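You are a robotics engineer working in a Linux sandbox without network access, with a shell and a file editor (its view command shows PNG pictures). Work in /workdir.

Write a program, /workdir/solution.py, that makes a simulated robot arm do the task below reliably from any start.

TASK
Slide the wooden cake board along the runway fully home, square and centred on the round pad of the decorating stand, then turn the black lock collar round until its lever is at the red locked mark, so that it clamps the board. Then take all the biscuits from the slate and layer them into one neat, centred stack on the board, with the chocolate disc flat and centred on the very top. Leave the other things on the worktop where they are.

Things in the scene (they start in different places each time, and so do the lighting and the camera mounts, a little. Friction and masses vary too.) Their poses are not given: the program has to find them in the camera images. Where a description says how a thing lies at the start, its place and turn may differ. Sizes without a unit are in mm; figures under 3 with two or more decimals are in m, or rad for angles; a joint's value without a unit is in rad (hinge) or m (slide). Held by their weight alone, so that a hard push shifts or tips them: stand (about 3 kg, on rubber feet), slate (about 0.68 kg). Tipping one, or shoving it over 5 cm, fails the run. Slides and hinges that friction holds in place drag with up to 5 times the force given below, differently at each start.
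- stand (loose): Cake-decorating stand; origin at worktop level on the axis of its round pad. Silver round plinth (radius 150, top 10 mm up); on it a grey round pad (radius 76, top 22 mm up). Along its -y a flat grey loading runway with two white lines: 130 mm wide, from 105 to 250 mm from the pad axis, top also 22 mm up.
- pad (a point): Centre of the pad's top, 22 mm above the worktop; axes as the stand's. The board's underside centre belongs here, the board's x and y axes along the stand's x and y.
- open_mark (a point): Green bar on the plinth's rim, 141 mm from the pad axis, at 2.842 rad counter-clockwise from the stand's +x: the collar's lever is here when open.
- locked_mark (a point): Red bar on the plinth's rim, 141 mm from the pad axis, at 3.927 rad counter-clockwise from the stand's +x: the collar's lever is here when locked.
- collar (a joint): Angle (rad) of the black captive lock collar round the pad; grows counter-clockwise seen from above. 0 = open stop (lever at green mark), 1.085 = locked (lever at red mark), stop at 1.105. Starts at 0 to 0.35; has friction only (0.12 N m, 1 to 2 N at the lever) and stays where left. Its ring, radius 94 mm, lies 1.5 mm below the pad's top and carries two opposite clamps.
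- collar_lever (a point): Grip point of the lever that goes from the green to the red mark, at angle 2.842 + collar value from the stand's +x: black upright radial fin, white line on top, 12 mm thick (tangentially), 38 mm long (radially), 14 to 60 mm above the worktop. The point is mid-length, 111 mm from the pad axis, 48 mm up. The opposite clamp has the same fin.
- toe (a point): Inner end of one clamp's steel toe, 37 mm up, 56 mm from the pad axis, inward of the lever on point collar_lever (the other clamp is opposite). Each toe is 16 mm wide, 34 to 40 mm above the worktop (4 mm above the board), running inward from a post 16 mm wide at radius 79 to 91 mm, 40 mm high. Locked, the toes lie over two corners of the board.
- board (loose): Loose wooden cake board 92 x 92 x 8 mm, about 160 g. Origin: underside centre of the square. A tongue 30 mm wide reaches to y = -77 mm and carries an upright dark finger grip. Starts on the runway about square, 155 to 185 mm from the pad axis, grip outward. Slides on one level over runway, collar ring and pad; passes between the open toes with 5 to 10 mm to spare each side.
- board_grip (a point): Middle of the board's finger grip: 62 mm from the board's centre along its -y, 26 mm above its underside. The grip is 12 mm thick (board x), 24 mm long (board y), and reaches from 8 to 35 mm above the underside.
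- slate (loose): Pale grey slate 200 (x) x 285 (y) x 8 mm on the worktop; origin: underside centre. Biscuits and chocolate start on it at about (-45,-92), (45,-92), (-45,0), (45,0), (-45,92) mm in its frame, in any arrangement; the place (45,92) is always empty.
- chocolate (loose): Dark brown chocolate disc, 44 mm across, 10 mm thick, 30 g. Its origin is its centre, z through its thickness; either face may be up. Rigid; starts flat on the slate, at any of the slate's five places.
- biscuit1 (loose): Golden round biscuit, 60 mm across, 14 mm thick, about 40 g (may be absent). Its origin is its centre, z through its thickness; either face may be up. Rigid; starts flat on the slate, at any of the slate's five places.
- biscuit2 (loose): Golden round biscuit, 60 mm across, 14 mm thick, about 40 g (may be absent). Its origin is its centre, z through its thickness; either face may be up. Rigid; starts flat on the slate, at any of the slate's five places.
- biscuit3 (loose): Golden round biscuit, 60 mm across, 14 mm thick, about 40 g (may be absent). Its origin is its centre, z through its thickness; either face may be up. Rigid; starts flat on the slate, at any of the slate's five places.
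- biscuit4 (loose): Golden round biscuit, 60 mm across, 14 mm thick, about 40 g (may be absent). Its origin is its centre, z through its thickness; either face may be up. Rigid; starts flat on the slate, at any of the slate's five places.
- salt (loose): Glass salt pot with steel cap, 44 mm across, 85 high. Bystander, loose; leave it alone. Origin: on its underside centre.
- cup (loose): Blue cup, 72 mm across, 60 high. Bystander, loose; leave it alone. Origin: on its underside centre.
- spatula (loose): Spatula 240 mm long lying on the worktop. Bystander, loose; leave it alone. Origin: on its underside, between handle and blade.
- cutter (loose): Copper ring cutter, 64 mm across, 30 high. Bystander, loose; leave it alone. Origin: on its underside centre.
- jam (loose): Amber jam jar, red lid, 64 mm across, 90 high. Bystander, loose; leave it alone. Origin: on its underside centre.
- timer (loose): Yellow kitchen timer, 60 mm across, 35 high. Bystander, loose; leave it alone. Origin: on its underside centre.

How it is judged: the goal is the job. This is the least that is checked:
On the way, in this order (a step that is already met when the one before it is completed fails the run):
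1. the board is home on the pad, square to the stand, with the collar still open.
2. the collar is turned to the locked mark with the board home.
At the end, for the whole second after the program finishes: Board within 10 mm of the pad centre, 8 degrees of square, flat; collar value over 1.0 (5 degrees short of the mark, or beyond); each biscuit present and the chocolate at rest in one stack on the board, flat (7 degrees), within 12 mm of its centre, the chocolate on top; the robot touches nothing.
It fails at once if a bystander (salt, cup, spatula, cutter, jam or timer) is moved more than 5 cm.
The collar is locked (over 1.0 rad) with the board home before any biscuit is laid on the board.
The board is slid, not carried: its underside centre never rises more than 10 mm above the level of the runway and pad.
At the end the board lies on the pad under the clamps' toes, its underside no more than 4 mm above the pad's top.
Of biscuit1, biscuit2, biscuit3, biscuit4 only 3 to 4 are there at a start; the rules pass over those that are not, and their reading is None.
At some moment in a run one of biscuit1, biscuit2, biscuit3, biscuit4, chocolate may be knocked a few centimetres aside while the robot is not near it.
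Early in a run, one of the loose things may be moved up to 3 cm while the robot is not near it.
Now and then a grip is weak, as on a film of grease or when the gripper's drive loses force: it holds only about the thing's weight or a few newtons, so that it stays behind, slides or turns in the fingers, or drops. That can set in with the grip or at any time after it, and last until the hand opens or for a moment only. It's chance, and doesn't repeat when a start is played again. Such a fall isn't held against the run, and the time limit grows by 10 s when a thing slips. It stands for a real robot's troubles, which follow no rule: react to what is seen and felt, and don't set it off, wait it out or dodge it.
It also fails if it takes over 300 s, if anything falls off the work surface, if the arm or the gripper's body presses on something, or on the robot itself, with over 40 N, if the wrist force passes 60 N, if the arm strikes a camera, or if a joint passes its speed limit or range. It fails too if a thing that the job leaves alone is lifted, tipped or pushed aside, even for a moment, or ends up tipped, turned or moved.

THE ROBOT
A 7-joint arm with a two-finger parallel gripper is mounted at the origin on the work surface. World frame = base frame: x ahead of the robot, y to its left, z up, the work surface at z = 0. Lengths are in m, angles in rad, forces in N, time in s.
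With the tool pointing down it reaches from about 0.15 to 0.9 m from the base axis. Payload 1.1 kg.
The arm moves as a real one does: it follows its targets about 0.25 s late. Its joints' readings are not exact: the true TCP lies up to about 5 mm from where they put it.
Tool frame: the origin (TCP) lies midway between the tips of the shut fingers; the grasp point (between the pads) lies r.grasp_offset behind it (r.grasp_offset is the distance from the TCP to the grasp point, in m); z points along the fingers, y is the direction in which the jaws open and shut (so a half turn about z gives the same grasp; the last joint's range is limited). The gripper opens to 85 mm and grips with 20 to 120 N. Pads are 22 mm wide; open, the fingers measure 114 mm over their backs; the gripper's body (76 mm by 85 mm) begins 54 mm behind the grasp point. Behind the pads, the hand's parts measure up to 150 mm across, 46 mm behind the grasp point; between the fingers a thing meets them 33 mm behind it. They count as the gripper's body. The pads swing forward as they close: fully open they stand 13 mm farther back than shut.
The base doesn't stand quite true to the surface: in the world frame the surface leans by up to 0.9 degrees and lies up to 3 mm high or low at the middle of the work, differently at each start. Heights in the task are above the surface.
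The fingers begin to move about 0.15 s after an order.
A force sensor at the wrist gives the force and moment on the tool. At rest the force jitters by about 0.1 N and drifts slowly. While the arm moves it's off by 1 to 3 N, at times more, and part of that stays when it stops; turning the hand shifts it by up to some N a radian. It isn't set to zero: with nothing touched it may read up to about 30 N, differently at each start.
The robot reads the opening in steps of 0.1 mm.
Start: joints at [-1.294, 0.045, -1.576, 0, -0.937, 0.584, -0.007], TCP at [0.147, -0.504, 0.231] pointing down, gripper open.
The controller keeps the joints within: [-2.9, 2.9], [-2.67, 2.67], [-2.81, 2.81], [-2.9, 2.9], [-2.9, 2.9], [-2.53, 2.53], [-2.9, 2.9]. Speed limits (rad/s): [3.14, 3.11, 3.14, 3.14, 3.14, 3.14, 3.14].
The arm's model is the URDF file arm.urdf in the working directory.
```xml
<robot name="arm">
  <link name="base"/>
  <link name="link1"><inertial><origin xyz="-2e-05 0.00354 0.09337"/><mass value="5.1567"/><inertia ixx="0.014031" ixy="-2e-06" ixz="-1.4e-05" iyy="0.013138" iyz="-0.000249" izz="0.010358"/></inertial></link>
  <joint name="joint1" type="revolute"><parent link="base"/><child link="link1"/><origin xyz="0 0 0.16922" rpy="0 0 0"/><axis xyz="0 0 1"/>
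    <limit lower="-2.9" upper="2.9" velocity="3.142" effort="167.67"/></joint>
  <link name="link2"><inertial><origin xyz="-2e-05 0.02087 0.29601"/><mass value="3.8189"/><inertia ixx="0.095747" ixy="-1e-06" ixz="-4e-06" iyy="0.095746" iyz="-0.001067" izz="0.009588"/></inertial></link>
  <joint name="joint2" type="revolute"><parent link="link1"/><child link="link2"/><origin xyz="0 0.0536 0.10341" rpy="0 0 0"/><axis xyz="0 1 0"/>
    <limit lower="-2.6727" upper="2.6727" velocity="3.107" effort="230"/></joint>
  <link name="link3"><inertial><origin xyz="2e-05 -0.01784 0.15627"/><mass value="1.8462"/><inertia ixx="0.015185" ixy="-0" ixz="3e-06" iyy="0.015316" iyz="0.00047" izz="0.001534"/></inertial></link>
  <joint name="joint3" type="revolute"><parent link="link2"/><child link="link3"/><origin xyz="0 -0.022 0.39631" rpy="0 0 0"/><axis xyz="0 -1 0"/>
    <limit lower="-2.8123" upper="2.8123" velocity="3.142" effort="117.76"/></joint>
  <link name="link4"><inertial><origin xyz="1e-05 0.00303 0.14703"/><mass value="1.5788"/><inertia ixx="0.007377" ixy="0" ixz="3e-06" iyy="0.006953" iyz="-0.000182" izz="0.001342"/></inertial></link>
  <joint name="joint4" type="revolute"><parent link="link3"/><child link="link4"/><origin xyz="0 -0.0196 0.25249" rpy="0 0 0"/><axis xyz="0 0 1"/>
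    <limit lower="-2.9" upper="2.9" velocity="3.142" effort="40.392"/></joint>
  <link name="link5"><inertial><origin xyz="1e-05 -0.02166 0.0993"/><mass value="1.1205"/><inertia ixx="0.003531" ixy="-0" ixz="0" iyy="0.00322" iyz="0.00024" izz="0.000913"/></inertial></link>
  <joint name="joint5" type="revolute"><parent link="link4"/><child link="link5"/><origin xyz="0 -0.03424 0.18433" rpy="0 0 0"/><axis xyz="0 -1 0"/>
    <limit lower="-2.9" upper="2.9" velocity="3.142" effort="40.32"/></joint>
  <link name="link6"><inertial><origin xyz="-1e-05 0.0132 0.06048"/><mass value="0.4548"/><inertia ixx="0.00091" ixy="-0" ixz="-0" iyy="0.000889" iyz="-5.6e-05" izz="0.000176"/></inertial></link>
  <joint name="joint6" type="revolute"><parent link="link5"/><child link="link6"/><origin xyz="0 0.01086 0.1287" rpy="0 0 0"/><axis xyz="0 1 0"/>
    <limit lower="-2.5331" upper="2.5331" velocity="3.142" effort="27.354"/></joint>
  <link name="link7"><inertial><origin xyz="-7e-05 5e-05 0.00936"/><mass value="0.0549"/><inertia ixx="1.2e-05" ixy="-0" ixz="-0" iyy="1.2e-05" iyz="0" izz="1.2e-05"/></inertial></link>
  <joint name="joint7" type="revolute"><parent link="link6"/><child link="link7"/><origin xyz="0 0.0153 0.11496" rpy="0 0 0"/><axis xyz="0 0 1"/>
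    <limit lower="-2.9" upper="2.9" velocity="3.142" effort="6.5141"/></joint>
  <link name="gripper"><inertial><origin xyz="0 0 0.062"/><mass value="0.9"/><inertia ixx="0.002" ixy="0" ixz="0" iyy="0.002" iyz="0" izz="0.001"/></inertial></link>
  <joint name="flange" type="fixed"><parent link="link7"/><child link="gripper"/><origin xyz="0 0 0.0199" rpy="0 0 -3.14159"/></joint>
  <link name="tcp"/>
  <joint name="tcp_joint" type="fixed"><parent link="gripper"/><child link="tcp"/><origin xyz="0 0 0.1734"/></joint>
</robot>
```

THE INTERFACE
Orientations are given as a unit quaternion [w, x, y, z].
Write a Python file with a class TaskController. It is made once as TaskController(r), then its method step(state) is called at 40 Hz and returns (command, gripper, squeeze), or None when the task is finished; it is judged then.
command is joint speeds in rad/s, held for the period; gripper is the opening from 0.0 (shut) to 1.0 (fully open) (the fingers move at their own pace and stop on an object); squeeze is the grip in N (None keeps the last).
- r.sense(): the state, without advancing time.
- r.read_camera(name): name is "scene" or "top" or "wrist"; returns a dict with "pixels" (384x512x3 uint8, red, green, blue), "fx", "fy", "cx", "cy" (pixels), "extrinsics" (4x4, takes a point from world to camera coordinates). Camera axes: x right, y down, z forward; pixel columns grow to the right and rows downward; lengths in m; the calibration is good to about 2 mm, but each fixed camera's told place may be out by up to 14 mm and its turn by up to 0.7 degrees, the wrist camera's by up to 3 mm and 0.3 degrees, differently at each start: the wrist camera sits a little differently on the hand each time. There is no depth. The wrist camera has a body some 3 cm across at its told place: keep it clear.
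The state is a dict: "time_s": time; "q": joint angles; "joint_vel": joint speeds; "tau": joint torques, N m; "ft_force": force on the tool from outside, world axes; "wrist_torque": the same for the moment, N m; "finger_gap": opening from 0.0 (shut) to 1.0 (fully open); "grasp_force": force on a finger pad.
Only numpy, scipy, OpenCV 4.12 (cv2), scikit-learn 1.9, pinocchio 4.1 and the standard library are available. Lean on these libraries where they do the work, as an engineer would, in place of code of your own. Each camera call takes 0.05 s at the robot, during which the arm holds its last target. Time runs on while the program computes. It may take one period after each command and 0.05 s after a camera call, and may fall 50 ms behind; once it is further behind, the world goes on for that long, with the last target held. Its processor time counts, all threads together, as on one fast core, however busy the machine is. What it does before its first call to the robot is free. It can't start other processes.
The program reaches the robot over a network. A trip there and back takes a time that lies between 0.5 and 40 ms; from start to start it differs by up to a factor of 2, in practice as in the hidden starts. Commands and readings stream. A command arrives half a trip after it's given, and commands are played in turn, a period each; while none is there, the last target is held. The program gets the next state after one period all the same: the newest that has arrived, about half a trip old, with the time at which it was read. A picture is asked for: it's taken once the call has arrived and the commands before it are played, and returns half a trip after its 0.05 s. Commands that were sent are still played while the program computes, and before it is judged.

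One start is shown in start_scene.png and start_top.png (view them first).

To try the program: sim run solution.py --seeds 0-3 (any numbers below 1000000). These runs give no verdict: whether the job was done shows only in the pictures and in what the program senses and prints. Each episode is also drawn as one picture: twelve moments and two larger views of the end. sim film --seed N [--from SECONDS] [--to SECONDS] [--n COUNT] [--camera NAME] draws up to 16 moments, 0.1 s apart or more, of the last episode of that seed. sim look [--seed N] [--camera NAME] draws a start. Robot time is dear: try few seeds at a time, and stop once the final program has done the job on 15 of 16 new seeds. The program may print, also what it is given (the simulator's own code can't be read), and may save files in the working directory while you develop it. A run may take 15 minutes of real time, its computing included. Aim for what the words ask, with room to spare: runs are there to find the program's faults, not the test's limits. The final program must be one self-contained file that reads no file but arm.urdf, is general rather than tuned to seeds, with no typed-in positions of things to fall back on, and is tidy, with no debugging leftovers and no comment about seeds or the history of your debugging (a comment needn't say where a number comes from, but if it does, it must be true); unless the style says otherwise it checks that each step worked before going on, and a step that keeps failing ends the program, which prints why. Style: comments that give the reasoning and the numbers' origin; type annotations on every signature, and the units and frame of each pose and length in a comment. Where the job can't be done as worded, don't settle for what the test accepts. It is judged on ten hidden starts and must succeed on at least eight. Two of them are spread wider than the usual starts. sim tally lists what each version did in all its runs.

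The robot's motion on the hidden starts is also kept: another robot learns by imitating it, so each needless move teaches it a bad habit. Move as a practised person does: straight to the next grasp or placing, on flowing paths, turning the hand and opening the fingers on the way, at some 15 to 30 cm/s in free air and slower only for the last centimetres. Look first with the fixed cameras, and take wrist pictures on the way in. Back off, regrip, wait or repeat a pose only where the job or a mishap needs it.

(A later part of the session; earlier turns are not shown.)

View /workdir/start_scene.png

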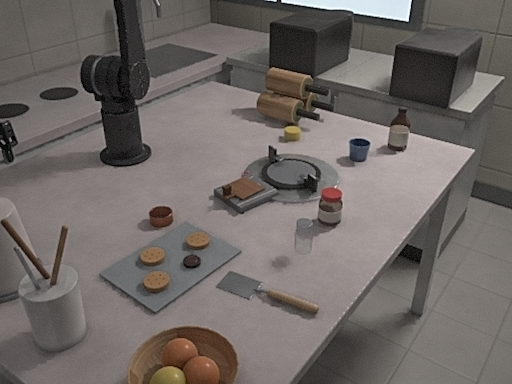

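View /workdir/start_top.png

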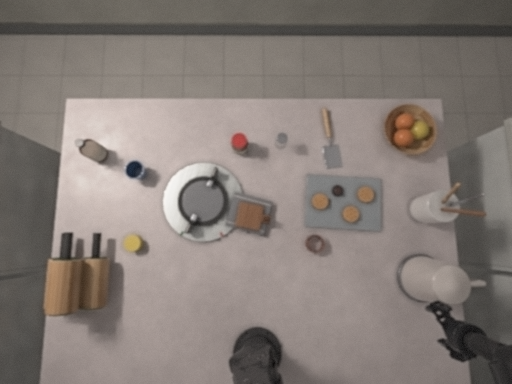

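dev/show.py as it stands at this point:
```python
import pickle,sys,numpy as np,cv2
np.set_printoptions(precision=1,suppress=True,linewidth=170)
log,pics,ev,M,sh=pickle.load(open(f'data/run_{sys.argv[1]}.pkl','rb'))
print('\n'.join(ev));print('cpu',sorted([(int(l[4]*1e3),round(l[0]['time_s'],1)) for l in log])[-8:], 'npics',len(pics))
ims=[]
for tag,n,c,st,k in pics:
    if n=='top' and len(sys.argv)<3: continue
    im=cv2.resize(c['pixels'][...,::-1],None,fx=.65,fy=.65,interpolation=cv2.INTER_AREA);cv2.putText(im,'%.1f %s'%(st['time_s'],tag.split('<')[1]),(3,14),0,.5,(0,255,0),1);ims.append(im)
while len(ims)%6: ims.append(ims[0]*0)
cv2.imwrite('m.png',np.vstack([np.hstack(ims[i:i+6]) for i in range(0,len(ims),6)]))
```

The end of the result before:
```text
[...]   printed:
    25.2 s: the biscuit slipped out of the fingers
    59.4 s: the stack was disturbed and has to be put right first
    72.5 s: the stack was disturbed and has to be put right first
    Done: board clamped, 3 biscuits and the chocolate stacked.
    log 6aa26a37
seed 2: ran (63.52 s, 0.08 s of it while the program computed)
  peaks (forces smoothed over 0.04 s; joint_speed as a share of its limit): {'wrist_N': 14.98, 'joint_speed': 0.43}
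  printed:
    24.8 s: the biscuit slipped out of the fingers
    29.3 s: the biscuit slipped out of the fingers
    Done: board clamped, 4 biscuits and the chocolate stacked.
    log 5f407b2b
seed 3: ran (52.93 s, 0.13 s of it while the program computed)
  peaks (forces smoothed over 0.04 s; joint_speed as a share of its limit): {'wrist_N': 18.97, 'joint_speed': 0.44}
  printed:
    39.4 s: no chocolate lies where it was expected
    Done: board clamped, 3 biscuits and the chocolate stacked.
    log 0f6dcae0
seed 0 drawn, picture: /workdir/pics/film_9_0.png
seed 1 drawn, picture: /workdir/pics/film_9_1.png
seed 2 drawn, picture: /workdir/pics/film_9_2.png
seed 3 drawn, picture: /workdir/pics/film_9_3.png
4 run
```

```bash
cd /workdir; for k in e3747efc 6aa26a37 5f407b2b 0f6dcae0; do echo == $k; cp data/run_$k.pkl data/old_$k.pkl; python3 dev/show.py $k | grep -v refit | sed 's/np.float64//g' | cut -c1-190; mv m.png m_$k.png; done
```

View /workdir/m_e3747efc.png

View /workdir/m_6aa26a37.png

```text
== e3747efc
0.16 loose [('b', [570.0, -376.0]), ('b', [514.0, -484.0]), ('b', [606.0, -296.0]), ('c', [530.0, -304.0])]
4.23 descend False True [575.0, -26.3, 34.4, -107.7] err [1.2, -0.1, 3.5, -0.0] dF [-0.1 -0.7 -0.4]
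4.61 grip board's grip 11.5 22.8 err [0.9, -0.1, 1.2, -0.0] dF [-0.   0.4  5.1]
8.92 collar True 0.119 0.028
10.07 descend False True [543.3, 247.5, 41.5, -31.9] err [0.7, 0.2, 3.6, 0.0] dF [ 0.5 -0.  -0.8]
10.45 grip lever 11.5 26.8 err [0.6, 0.1, 1.3, -0.1] dF [ 0.7 -3.2  5.9]
12.80 loose [('b', [562.4, -385.5]), ('b', [506.4, -489.5]), ('b', [598.4, -305.5]), ('c', [522.4, -313.5])]
13.40 collar True 1.084 1.068
15.15 measure biscuit False [598.4, -305.5, 25.7] ([600.5, -297.7, 22.0], (1.2))
16.41 descend False True [600.4, -297.6, 7.2, 60.7] err [0.9, -0.5, 3.8, 0.0] dF [ 0.4 -0.6  0.1]
16.71 grip biscuit 58.7 22.0 err [0.9, -0.5, 1.7, 0.0] dF [-3.   2.5 14.5]
19.13 held [-0.1, -0.0, -13.1] ([0.3, 0.2, -13.4], (1.2))
19.13 stack True 0 []
20.56 descend False True [634.6, 189.7, 33.9, 85.9] err [0.9, 0.2, 1.6, 0.0] dF [ 1.   0.7 -0.1]
20.69 loose [('b', [564.5, -377.7]), ('b', [508.5, -481.7]), ('c', [524.5, -305.7])]
21.54 stack True 1 [([1.8, -0.2, 23.5], (1.1))]
23.52 measure biscuit False [564.5, -377.7, 25.7] ([561.9, -379.2, 21.9], (0.5))
24.77 descend False True [561.9, -379.2, 7.2, 83.0] err [0.8, -0.6, 3.7, 0.0] dF [-0.1 -0.9  0.3]
25.07 grip biscuit 58.6 21.8 err [0.8, -0.6, 1.6, 0.0] dF [-2.   2.4 15.1]
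27.79 held [0.5, -0.0, -13.1] ([0.3, 0.1, -12.6], (1.8))
27.79 stack True 1 [([1.6, -0.1, 22.4], (3.3))]
29.18 descend False True [634.6, 189.6, 49.0, 82.8] err [0.9, 0.2, 1.7, 0.0] dF [-0.1 -1.2 -0.3]
29.30 loose [('b', [505.9, -483.2]), ('c', [521.9, -307.2])]
30.12 stack True 2 [([1.5, -0.4, 37.3], (0.6))]
32.51 measure biscuit False [505.9, -483.2, 25.7] ([508.6, -487.0, 20.3], (0.6))
33.78 descend False True [508.7, -487.0, 5.5, 79.2] err [1.0, -0.8, 3.5, 0.0] dF [ 0.1 -0.4  0.1]
34.08 grip biscuit 58.7 22.1 err [0.8, -0.7, 1.6, 0.0] dF [-1.7  2.7 13.6]
37.23 held [0.5, -0.0, -13.1] ([1.4, 0.2, -14.4], (2.2))
37.23 stack True 2 [([1.5, -0.1, 37.3], (2.5))]
38.68 descend False False [634.3, 188.4, 61.0, 79.5] err [1.1, 0.3, 2.1, -0.0] dF [-1.1 -0.4  6.3]
38.82 loose [('c', [524.6, -311.0])]
39.62 stack True 3 [([1.7, -0.6, 52.5], (0.7))]
41.37 measure chocolate False [524.6, -311.0, 25.7] ([520.9, -306.0, 17.7], (0.0))
42.64 descend False True [520.9, -306.0, 9.9, 77.7] err [1.0, -0.4, 3.7, 0.0] dF [0.2 0.1 0.3]
42.94 grip chocolate 42.3 22.4 err [1.0, -0.5, 1.6, 0.0] dF [-2.   1.9  6.1]
45.47 held [0.3, -0.0, -6.2] ([-5.2, -0.3, 2.1], (0.0))
45.47 stack True 3 [([1.6, -0.9, 51.7], (3.2))]
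46.73 descend False True [636.0, 195.2, 87.3, 77.2] err [0.9, 0.3, 1.7, -0.0] dF [0.4 0.5 0.3]
49.38 measure chocolate True [636.8, 194.9, 83.7] None
50.35 stack False 3 []
50.50 loose []
53.13 loose []
55.93 stack True 0 []
56.08 loose []
58.72 loose []
61.52 stack True 0 []
61.67 loose []
64.33 loose []
67.12 stack True 0 []
67.28 loose []
69.93 loose []
72.73 stack True 0 []
72.89 loose []
75.54 loose []
78.37 stack True 0 []
78.53 loose []
81.15 loose []
cpu [(32, 72.7), (33, 67.1), (37, 61.5), (37, 78.4), (42, 3.0), (70, 47.9), (120, 0.0), (145, 49.4)] npics 43
== 6aa26a37
0.16 loose [('b', [354.0, -252.0]), ('b', [382.0, -164.0]), ('b', [474.0, -156.0]), ('c', [462.0, -252.0])]
4.61 descend False True [568.0, 93.5, 32.8, -85.2] err [1.8, 0.4, 3.2, -0.0] dF [-0.4 -0.9  0.5]
4.98 grip board's grip 11.5 22.5 err [0.9, 0.2, 1.2, 0.0] dF [0.4 0.9 6.3]
9.07 collar True 0.1 0.188
10.24 descend False True [434.9, 327.3, 36.9, -0.0] err [0.6, 0.7, 3.7, 0.0] dF [ 0.3 -0.1  0.3]
10.62 grip lever 11.4 28.1 err [0.6, 0.2, 1.2, -0.0] dF [-0.4  1.2  5.6]
12.67 loose [('b', [371.0, -274.3]), ('b', [399.0, -186.3]), ('b', [487.0, -178.3]), ('c', [479.0, -274.3])]
13.27 collar True 1.082 1.08
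14.93 measure biscuit False [487.0, -178.3, 22.0] ([482.9, -174.0, 22.3], (0.5))
16.18 descend False True [482.9, -174.0, 7.6, 58.3] err [1.3, -0.4, 3.6, 0.0] dF [-0.3  1.3  0.3]
16.48 grip biscuit 58.7 21.9 err [1.0, -0.5, 1.5, 0.0] dF [-2.9  1.5 15.8]
18.95 held [-0.1, -0.0, -13.3] ([0.4, 0.1, -13.7], (0.5))
18.95 stack True 0 []
20.38 descend False True [545.6, 326.5, 30.0, 82.8] err [1.0, 0.4, 1.7, 0.0] dF [-0.3 -0.5  0.2]
20.50 loose [('b', [394.9, -182.0]), ('b', [366.9, -270.0]), ('c', [470.9, -270.0])]
21.38 stack True 1 [([1.8, -0.3, 22.5], (0.8))]
23.18 measure biscuit False [394.9, -182.0, 22.0] ([390.7, -183.4, 24.1], (1.2))
24.43 descend False True [390.6, -183.4, 9.3, 73.6] err [1.5, -0.6, 3.5, 0.0] dF [-0.9  0.4 -0.2]
24.73 grip biscuit 58.7 22.1 err [1.1, -0.6, 1.4, 0.0] dF [-2.5  2.3 17.4]
26.23 measure biscuit True [386.0, -181.2, 21.0] ([387.0, -182.1, 23.2], (1.1))
28.93 descend True True [387.0, -182.0, 6.9, 72.6] err [0.6, -0.2, 1.1, -0.0] dF [-0.2  0.2  0.2]
29.23 grip biscuit 58.8 22.2 err [0.7, -0.2, 0.7, -0.0] dF [-3.5  2.2 13.1]
31.83 held [-0.0, -0.0, -15.5] ([0.4, 0.1, -15.9], (1.0))
31.83 stack True 1 [([1.7, -0.1, 21.3], (4.4))]
33.24 descend False True [545.7, 326.4, 40.9, 72.8] err [0.8, 0.6, 1.6, -0.0] dF [-0.1 -0.6  0.1]
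33.37 loose [('b', [362.7, -271.4]), ('c', [466.7, -271.4])]
34.22 stack True 2 [([1.5, -0.2, 36.6], (1.3))]
36.37 measure biscuit False [362.7, -271.4, 22.0] ([365.1, -274.2, 23.3], (1.2))
37.64 descend False True [365.0, -274.3, 8.6, 73.0] err [1.8, -1.1, 3.2, 0.0] dF [ 0.2  1.7 -0.7]
37.94 grip biscuit 58.7 22.0 err [1.0, -0.7, 1.3, -0.0] dF [-3.1  2.5 15.5]
40.87 held [0.5, -0.0, -13.4] ([1.4, 0.1, -14.6], (0.4))
40.87 stack True 2 [([1.5, 0.1, 36.0], (1.4))]
42.20 descend False True [545.2, 325.5, 56.5, 73.3] err [0.9, 0.4, 1.7, 0.0] dF [ 0.3 -0.5 -0.4]
42.33 loose [('c', [473.1, -274.2])]
43.15 stack True 3 [([1.4, -0.5, 51.3], (1.2))]
45.23 measure chocolate False [473.1, -274.2, 22.0] ([470.8, -271.4, 18.1], (0.0))
46.51 descend False True [470.8, -271.4, 10.3, 83.2] err [1.2, -0.7, 3.4, 0.0] dF [-0.2  1.3  0.8]
46.81 grip chocolate 42.4 22.1 err [1.0, -0.7, 1.5, 0.0] dF [-1.1  0.9  6.7]
49.66 held [0.6, -0.0, -6.3] ([-1.0, -0.1, -3.2], (0.0))
49.66 stack False 2 [([-4.6, 9.3, 50.2], (2.3))]
50.91 held [-1.0, -0.1, -3.2] ([-1.0, -0.1, -3.3], (0.0))
50.91 stack False 2 [([-4.6, 9.3, 50.5], (4.6))]
55.83 descend True True [471.0, -270.4, 13.9, 82.9] err [0.5, -0.4, 1.2, 0.0] dF [ 0.4  0.4 -0.5]
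59.36 stack False 2 [([-4.7, 8.9, 50.4], (0.9))]
59.66 measure biscuit False [540.6, 336.3, 72.5] ([540.6, 336.2, 72.1], (0.2))
62.32 descend True True [540.5, 336.2, 55.8, 56.5] err [0.4, 0.3, 1.2, -0.0] dF [ 0.1 -0.1 -0.1]
62.62 grip biscuit 58.7 22.5 err [0.6, 0.4, 1.0, -0.0] dF [-3.2 -1.4 11.9]
63.94 held [-0.6, -0.0, -15.3] ([-0.5, 0.1, -15.5], (0.7))
63.94 stack False 1 [([-4.7, 9.6, 36.6], (2.5))]
68.84 descend True False [365.1, -273.8, 6.8, 73.2] err [0.5, -0.5, 2.1, 0.0] dF [-0.7 -0.1  8.7]
72.49 stack False 1 [([-4.7, 9.1, 35.2], (1.2))]
72.99 measure biscuit False [540.7, 336.6, 58.0] ([540.8, 336.6, 58.3], (1.0))
75.55 descend True True [540.7, 336.6, 42.0, 56.5] err [0.5, 0.2, 1.2, 0.0] dF [0.3 0.6 0.2]
75.85 grip biscuit 58.7 23.1 err [0.7, 0.3, 0.9, 0.0] dF [-1.8 -1.9 11.3]
77.20 held [-0.5, -0.0, -15.3] ([-0.7, 0.1, -15.0], (0.4))
77.20 stack True 1 [([1.7, -0.0, 22.5], (1.1))]
78.97 descend False True [546.6, 327.1, 42.9, 56.5] err [0.9, 0.4, 1.6, 0.0] dF [ 0.1 -0.  -0.4]
79.10 loose [('b', [362.8, -275.4]), ('c', [470.8, -267.4])]
79.95 stack True 2 [([1.5, -0.4, 37.0], (0.4))]
82.10 measure biscuit False [362.8, -275.4, 22.0] ([365.0, -275.1, 24.0], (1.4))
83.38 descend False True [364.9, -275.0, 9.3, 73.1] err [1.7, -1.0, 3.2, 0.0] dF [-0.2  0.1  0.6]
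83.68 grip biscuit 58.7 22.0 err [1.0, -0.7, 1.3, 0.0] dF [-2.3  2.5 16.3]
86.61 held [0.3, -0.0, -13.4] ([0.8, 0.1, -13.8], (0.8))
86.61 stack True 2 [([1.6, -0.2, 36.0], (1.1))]
87.93 descend False True [545.5, 326.0, 57.4, 73.3] err [0.8, 0.6, 1.7, -0.0] dF [0.1 1.  0.7]
88.06 loose [('c', [473.0, -271.1])]
88.88 stack True 3 [([1.4, -0.3, 51.4], (1.1))]
90.97 measure chocolate False [473.0, -271.1, 22.0] ([471.3, -270.1, 18.2], (0.0))
92.24 descend False True [471.3, -270.1, 10.3, 83.1] err [1.4, -0.6, 3.5, 0.0] dF [-0.3  0.3 -0.7]
92.54 grip chocolate 42.4 22.1 err [1.1, -0.5, 1.5, 0.0] dF [-1.6  1.1  7.4]
95.39 held [0.4, -0.0, -6.3] ([-2.2, -0.4, -1.7], (0.0))
95.39 stack True 3 [([1.6, -0.1, 50.4], (3.0))]
96.67 descend False True [546.0, 329.2, 79.5, 82.9] err [0.9, 0.4, 1.7, 0.0] dF [ 0.6 -0.5  0.6]
cpu [(27, 88.9), (28, 50.9), (28, 72.5), (31, 49.7), (35, 95.4), (40, 3.3), (61, 97.8), (126, 0.0)] npics 40
== 5f407b2b
0.16 loose [('b', [522.0, -228.0]), ('b', [442.0, -272.0]), ('b', [538.0, -140.0]), ('b', [442.0, -180.0]), ('c', [466.0, -96.0])]
4.23 descend False True [448.1, 47.0, 31.6, -110.1] err [1.9, 0.1, 3.5, -0.0] dF [ 0.2 -1.   0.6]
4.61 grip board's grip 11.5 22.5 err [1.0, 0.1, 1.1, -0.0] dF [ 0.9 -0.6  4.6]
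9.10 collar True 0.281 0.316
10.25 descend False True [397.8, 299.7, 39.4, -12.2] err [0.5, 0.6, 3.9, 0.0] dF [ 0.5 -0.2 -0.1]
10.62 grip lever 11.4 27.7 err [0.7, 0.4, 1.2, -0.0] dF [-0.2 -0.6  6.5]
12.68 loose [('b', [516.2, -237.7]), ('b', [436.2, -281.7]), ('b', [532.2, -149.7]), ('b', [436.2, -189.7]), ('c', [460.2, -105.7])]
13.31 collar True 1.085 1.088
14.83 measure biscuit False [532.2, -149.7, 21.7] ([528.6, -140.8, 19.7], (0.8))
16.11 descend False True [528.6, -140.7, 4.9, 96.7] err [1.0, -0.8, 3.6, -0.0] dF [-0.1  0.1 -0.2]
16.41 grip biscuit 58.7 21.8 err [1.0, -0.4, 1.4, 0.0] dF [-2.8  0.9 15.8]
18.58 held [0.4, -0.0, -13.3] ([1.1, -0.1, -12.9], (0.9))
18.58 stack True 0 []
20.12 descend False False [504.4, 276.4, 31.2, 91.7] err [1.2, 0.5, 2.0, -0.0] dF [-0.7 -1.4  7.2]
20.24 loose [('b', [432.6, -272.8]), ('b', [512.6, -228.8]), ('b', [432.6, -180.8]), ('c', [456.6, -96.8])]
21.09 stack True 1 [([2.1, 1.0, 23.9], (1.3))]
22.68 measure biscuit False [432.6, -180.8, 21.7] ([433.9, -183.0, 18.7], (1.0))
23.98 descend False True [433.9, -182.9, 4.0, 91.2] err [1.7, -0.7, 3.1, 0.0] dF [-0.1  0.4  0.2]
24.27 grip biscuit 58.7 22.0 err [1.0, -0.5, 1.3, 0.0] dF [-2.8  1.6 16.3]
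25.80 measure biscuit True [429.2, -180.9, 22.9] ([430.8, -181.8, 17.3], (0.3))
28.53 descend True True [430.8, -181.8, 1.1, 85.8] err [0.6, -0.3, 1.1, -0.0] dF [ 0.4  0.1 -0.1]
28.83 grip biscuit 58.8 21.8 err [0.7, -0.3, 0.8, -0.0] dF [-3.4  1.8 12.6]
30.41 measure biscuit True [426.0, -179.7, 22.9] ([426.0, -179.9, 18.6], (0.5))
33.13 descend True True [426.0, -179.9, 2.4, 80.3] err [0.6, -0.3, 1.1, -0.0] dF [-0.  -0.   0.1]
33.43 grip biscuit 58.7 22.0 err [0.7, -0.3, 0.8, -0.0] dF [-3.3  1.9 13.6]
35.78 held [0.2, -0.0, -15.5] ([0.1, -0.1, -15.1], (0.6))
35.78 stack True 1 [([2.2, 1.9, 24.1], (3.2))]
37.17 descend False True [505.0, 276.8, 44.5, 80.3] err [0.9, 0.5, 1.6, -0.0] dF [-1.   0.2 -1. ]
37.29 loose [('b', [433.9, -275.0]), ('b', [513.9, -231.0]), ('c', [457.9, -99.0])]
38.12 stack True 2 [([1.9, 0.2, 36.8], (0.7))]
39.88 measure biscuit False [513.9, -231.0, 21.7] ([509.9, -229.6, 18.1], (0.3))
41.15 descend False True [509.9, -229.6, 3.3, 86.1] err [1.2, -0.4, 3.4, 0.0] dF [-0.5  0.7 -0.3]
41.45 grip biscuit 58.7 22.1 err [1.0, -0.4, 1.4, -0.0] dF [-3.1  1.6 14.6]
43.95 held [0.3, -0.0, -13.3] ([1.3, -0.1, -13.8], (1.1))
43.95 stack True 2 [([2.0, 0.9, 37.0], (2.7))]
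45.25 descend False True [504.5, 276.1, 59.3, 90.6] err [1.0, 0.3, 1.7, 0.0] dF [-1.3  0.6  0.6]
45.38 loose [('b', [429.9, -273.6]), ('c', [453.9, -97.6])]
46.18 stack True 3 [([1.7, 0.5, 51.7], (1.4))]
48.11 measure biscuit False [429.9, -273.6, 21.7] ([432.8, -273.7, 18.2], (0.8))
49.44 descend False True [432.8, -273.7, 3.5, 82.3] err [1.6, -1.0, 3.3, 0.0] dF [-0.4  1.7 -0.6]
49.74 grip biscuit 58.7 22.2 err [0.9, -0.8, 1.4, 0.0] dF [-2.7  2.5 15.6]
52.44 held [0.6, -0.0, -13.4] ([1.2, -0.1, -12.9], (0.6))
52.44 stack True 3 [([1.8, 1.1, 51.8], (4.2))]
53.72 descend False True [504.8, 276.1, 74.9, 82.6] err [0.9, 0.5, 1.7, -0.0] dF [0.3 0.1 1.5]
53.85 loose [('c', [456.8, -97.7])]
54.67 stack True 4 [([1.6, 0.4, 65.3], (1.5))]
55.92 measure chocolate False [456.8, -97.7, 21.7] ([456.4, -98.7, 15.7], (0.0))
57.26 descend False True [456.4, -98.7, 7.8, 82.8] err [0.8, 0.0, 3.6, 0.0] dF [ 1.3 -0.8 -0.2]
57.56 grip chocolate 42.3 22.0 err [1.1, -0.2, 1.4, 0.0] dF [-1.8  1.   9.1]
59.66 held [0.1, -0.0, -6.4] ([-2.9, -0.4, -0.0], (0.0))
59.66 stack True 4 [([1.5, 0.4, 65.6], (4.5))]
60.91 descend False True [505.9, 280.9, 97.8, 82.7] err [0.9, 0.5, 1.6, -0.0] dF [-0.6  0.4  0.3]
cpu [(25, 13.3), (26, 21.1), (26, 54.7), (26, 59.7), (31, 38.1), (41, 2.9), (76, 62.1), (126, 0.0)] npics 30
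== 0f6dcae0
0.16 loose [('b', [462.0, -268.0]), ('b', [466.0, -136.0]), ('b', [394.0, -188.0]), ('c', [374.0, -304.0])]
4.28 descend False True [553.9, 19.1, 30.5, -97.8] err [1.6, -0.0, 3.5, -0.0] dF [-0.3 -0.5  0.3]
4.63 grip board's grip 11.9 12.2 err [0.9, 0.1, 1.2, 0.0] dF [-0.5  0.1  6.2]
8.87 collar True 0.259 0.256
10.02 descend False True [469.8, 262.8, 36.1, -5.8] err [0.6, 0.1, 3.7, 0.0] dF [ 0.9  0.4 -0.2]
10.39 grip lever 11.4 27.7 err [0.7, 0.2, 1.3, -0.0] dF [ 1.2 -2.8  6.5]
12.49 loose [('b', [465.8, -266.7]), ('b', [469.8, -134.7]), ('b', [397.8, -186.7]), ('c', [377.8, -302.7])]
13.09 collar True 1.086 1.072
14.38 measure biscuit False [469.8, -134.7, 20.9] ([465.0, -126.8, 17.7], (0.8))
15.65 descend False True [465.0, -126.7, 2.9, 74.1] err [1.2, -0.8, 3.3, -0.0] dF [ 0.4  0.2 -0.3]
15.95 grip biscuit 58.7 21.4 err [1.1, -0.4, 1.4, 0.0] dF [-3.4  1.  17.6]
18.05 held [0.0, -0.0, -13.4] ([-0.1, -0.1, -12.8], (0.7))
18.05 stack True 0 []
19.48 descend False True [578.3, 251.7, 29.0, 73.2] err [1.0, 0.3, 1.7, 0.0] dF [ 0.2 -0.4 -0. ]
19.61 loose [('b', [461.0, -258.8]), ('b', [393.0, -178.8]), ('c', [373.0, -294.8])]
20.48 stack True 1 [([1.5, -0.4, 23.4], (1.5))]
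22.06 measure biscuit False [393.0, -178.8, 20.9] ([391.2, -178.8, 15.6], (1.2))
23.31 descend False True [391.4, -178.8, 0.9, 66.8] err [0.8, -0.1, 3.8, 0.0] dF [ 0.1 -0.1  0.6]
23.61 grip biscuit 58.7 21.1 err [1.0, -0.4, 1.4, 0.0] dF [-3.2  1.9 18.2]
25.98 held [-0.1, -0.0, -13.4] ([0.2, -0.1, -13.5], (0.7))
25.98 stack True 1 [([1.5, 0.0, 22.2], (2.8))]
27.36 descend False True [578.4, 251.2, 42.6, 66.6] err [0.9, 0.4, 1.7, 0.0] dF [-0.4  0.1  1. ]
27.49 loose [('b', [459.2, -258.8]), ('c', [371.2, -294.8])]
28.32 stack True 2 [([1.2, -0.4, 37.9], (1.0))]
30.12 measure biscuit False [459.2, -258.8, 20.9] ([460.8, -259.9, 16.8], (1.5))
31.39 descend False True [460.9, -259.9, 2.1, 76.9] err [1.6, -0.7, 3.4, 0.0] dF [-0.3  0.1 -0.5]
31.69 grip biscuit 58.7 21.5 err [1.1, -0.6, 1.5, -0.0] dF [-2.5  2.3 16.5]
34.27 held [0.3, -0.0, -13.3] ([0.5, -0.1, -13.1], (1.0))
34.27 stack True 2 [([1.3, -0.2, 36.9], (2.4))]
35.58 descend False True [578.0, 251.2, 57.2, 77.1] err [0.9, 0.4, 1.7, -0.0] dF [-0.3  0.1  0.6]
35.70 loose [('c', [372.8, -295.9])]
36.52 stack True 3 [([1.1, -0.4, 51.1], (1.5))]
38.52 measure chocolate False [372.8, -295.9, 20.9] None
39.41 measure chocolate True [372.8, -295.9, 20.9] None
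42.62 stack True 3 [([1.1, -0.4, 50.9], (1.5))]
42.77 loose [('c', [352.8, -223.9])]
44.92 measure chocolate False [352.8, -223.9, 20.9] ([351.1, -224.7, 11.0], (0.0))
46.17 descend False True [351.1, -224.7, 3.2, 64.7] err [0.5, 0.1, 3.8, 0.0] dF [-0.5  0.6 -0.5]
46.48 grip chocolate 42.3 21.9 err [1.0, -0.5, 1.4, 0.0] dF [-1.1  1.   9.6]
49.08 held [0.1, -0.0, -6.4] ([-4.4, -0.3, 1.0], (0.0))
49.08 stack True 3 [([1.1, -0.0, 50.8], (2.5))]
50.35 descend False True [580.7, 255.4, 81.0, 64.6] err [0.9, 0.5, 1.6, -0.0] dF [0.4 0.3 0.7]
cpu [(28, 20.5), (29, 49.1), (32, 42.6), (34, 44.9), (44, 3.0), (61, 51.5), (122, 0.0), (132, 39.4)] npics 28
```

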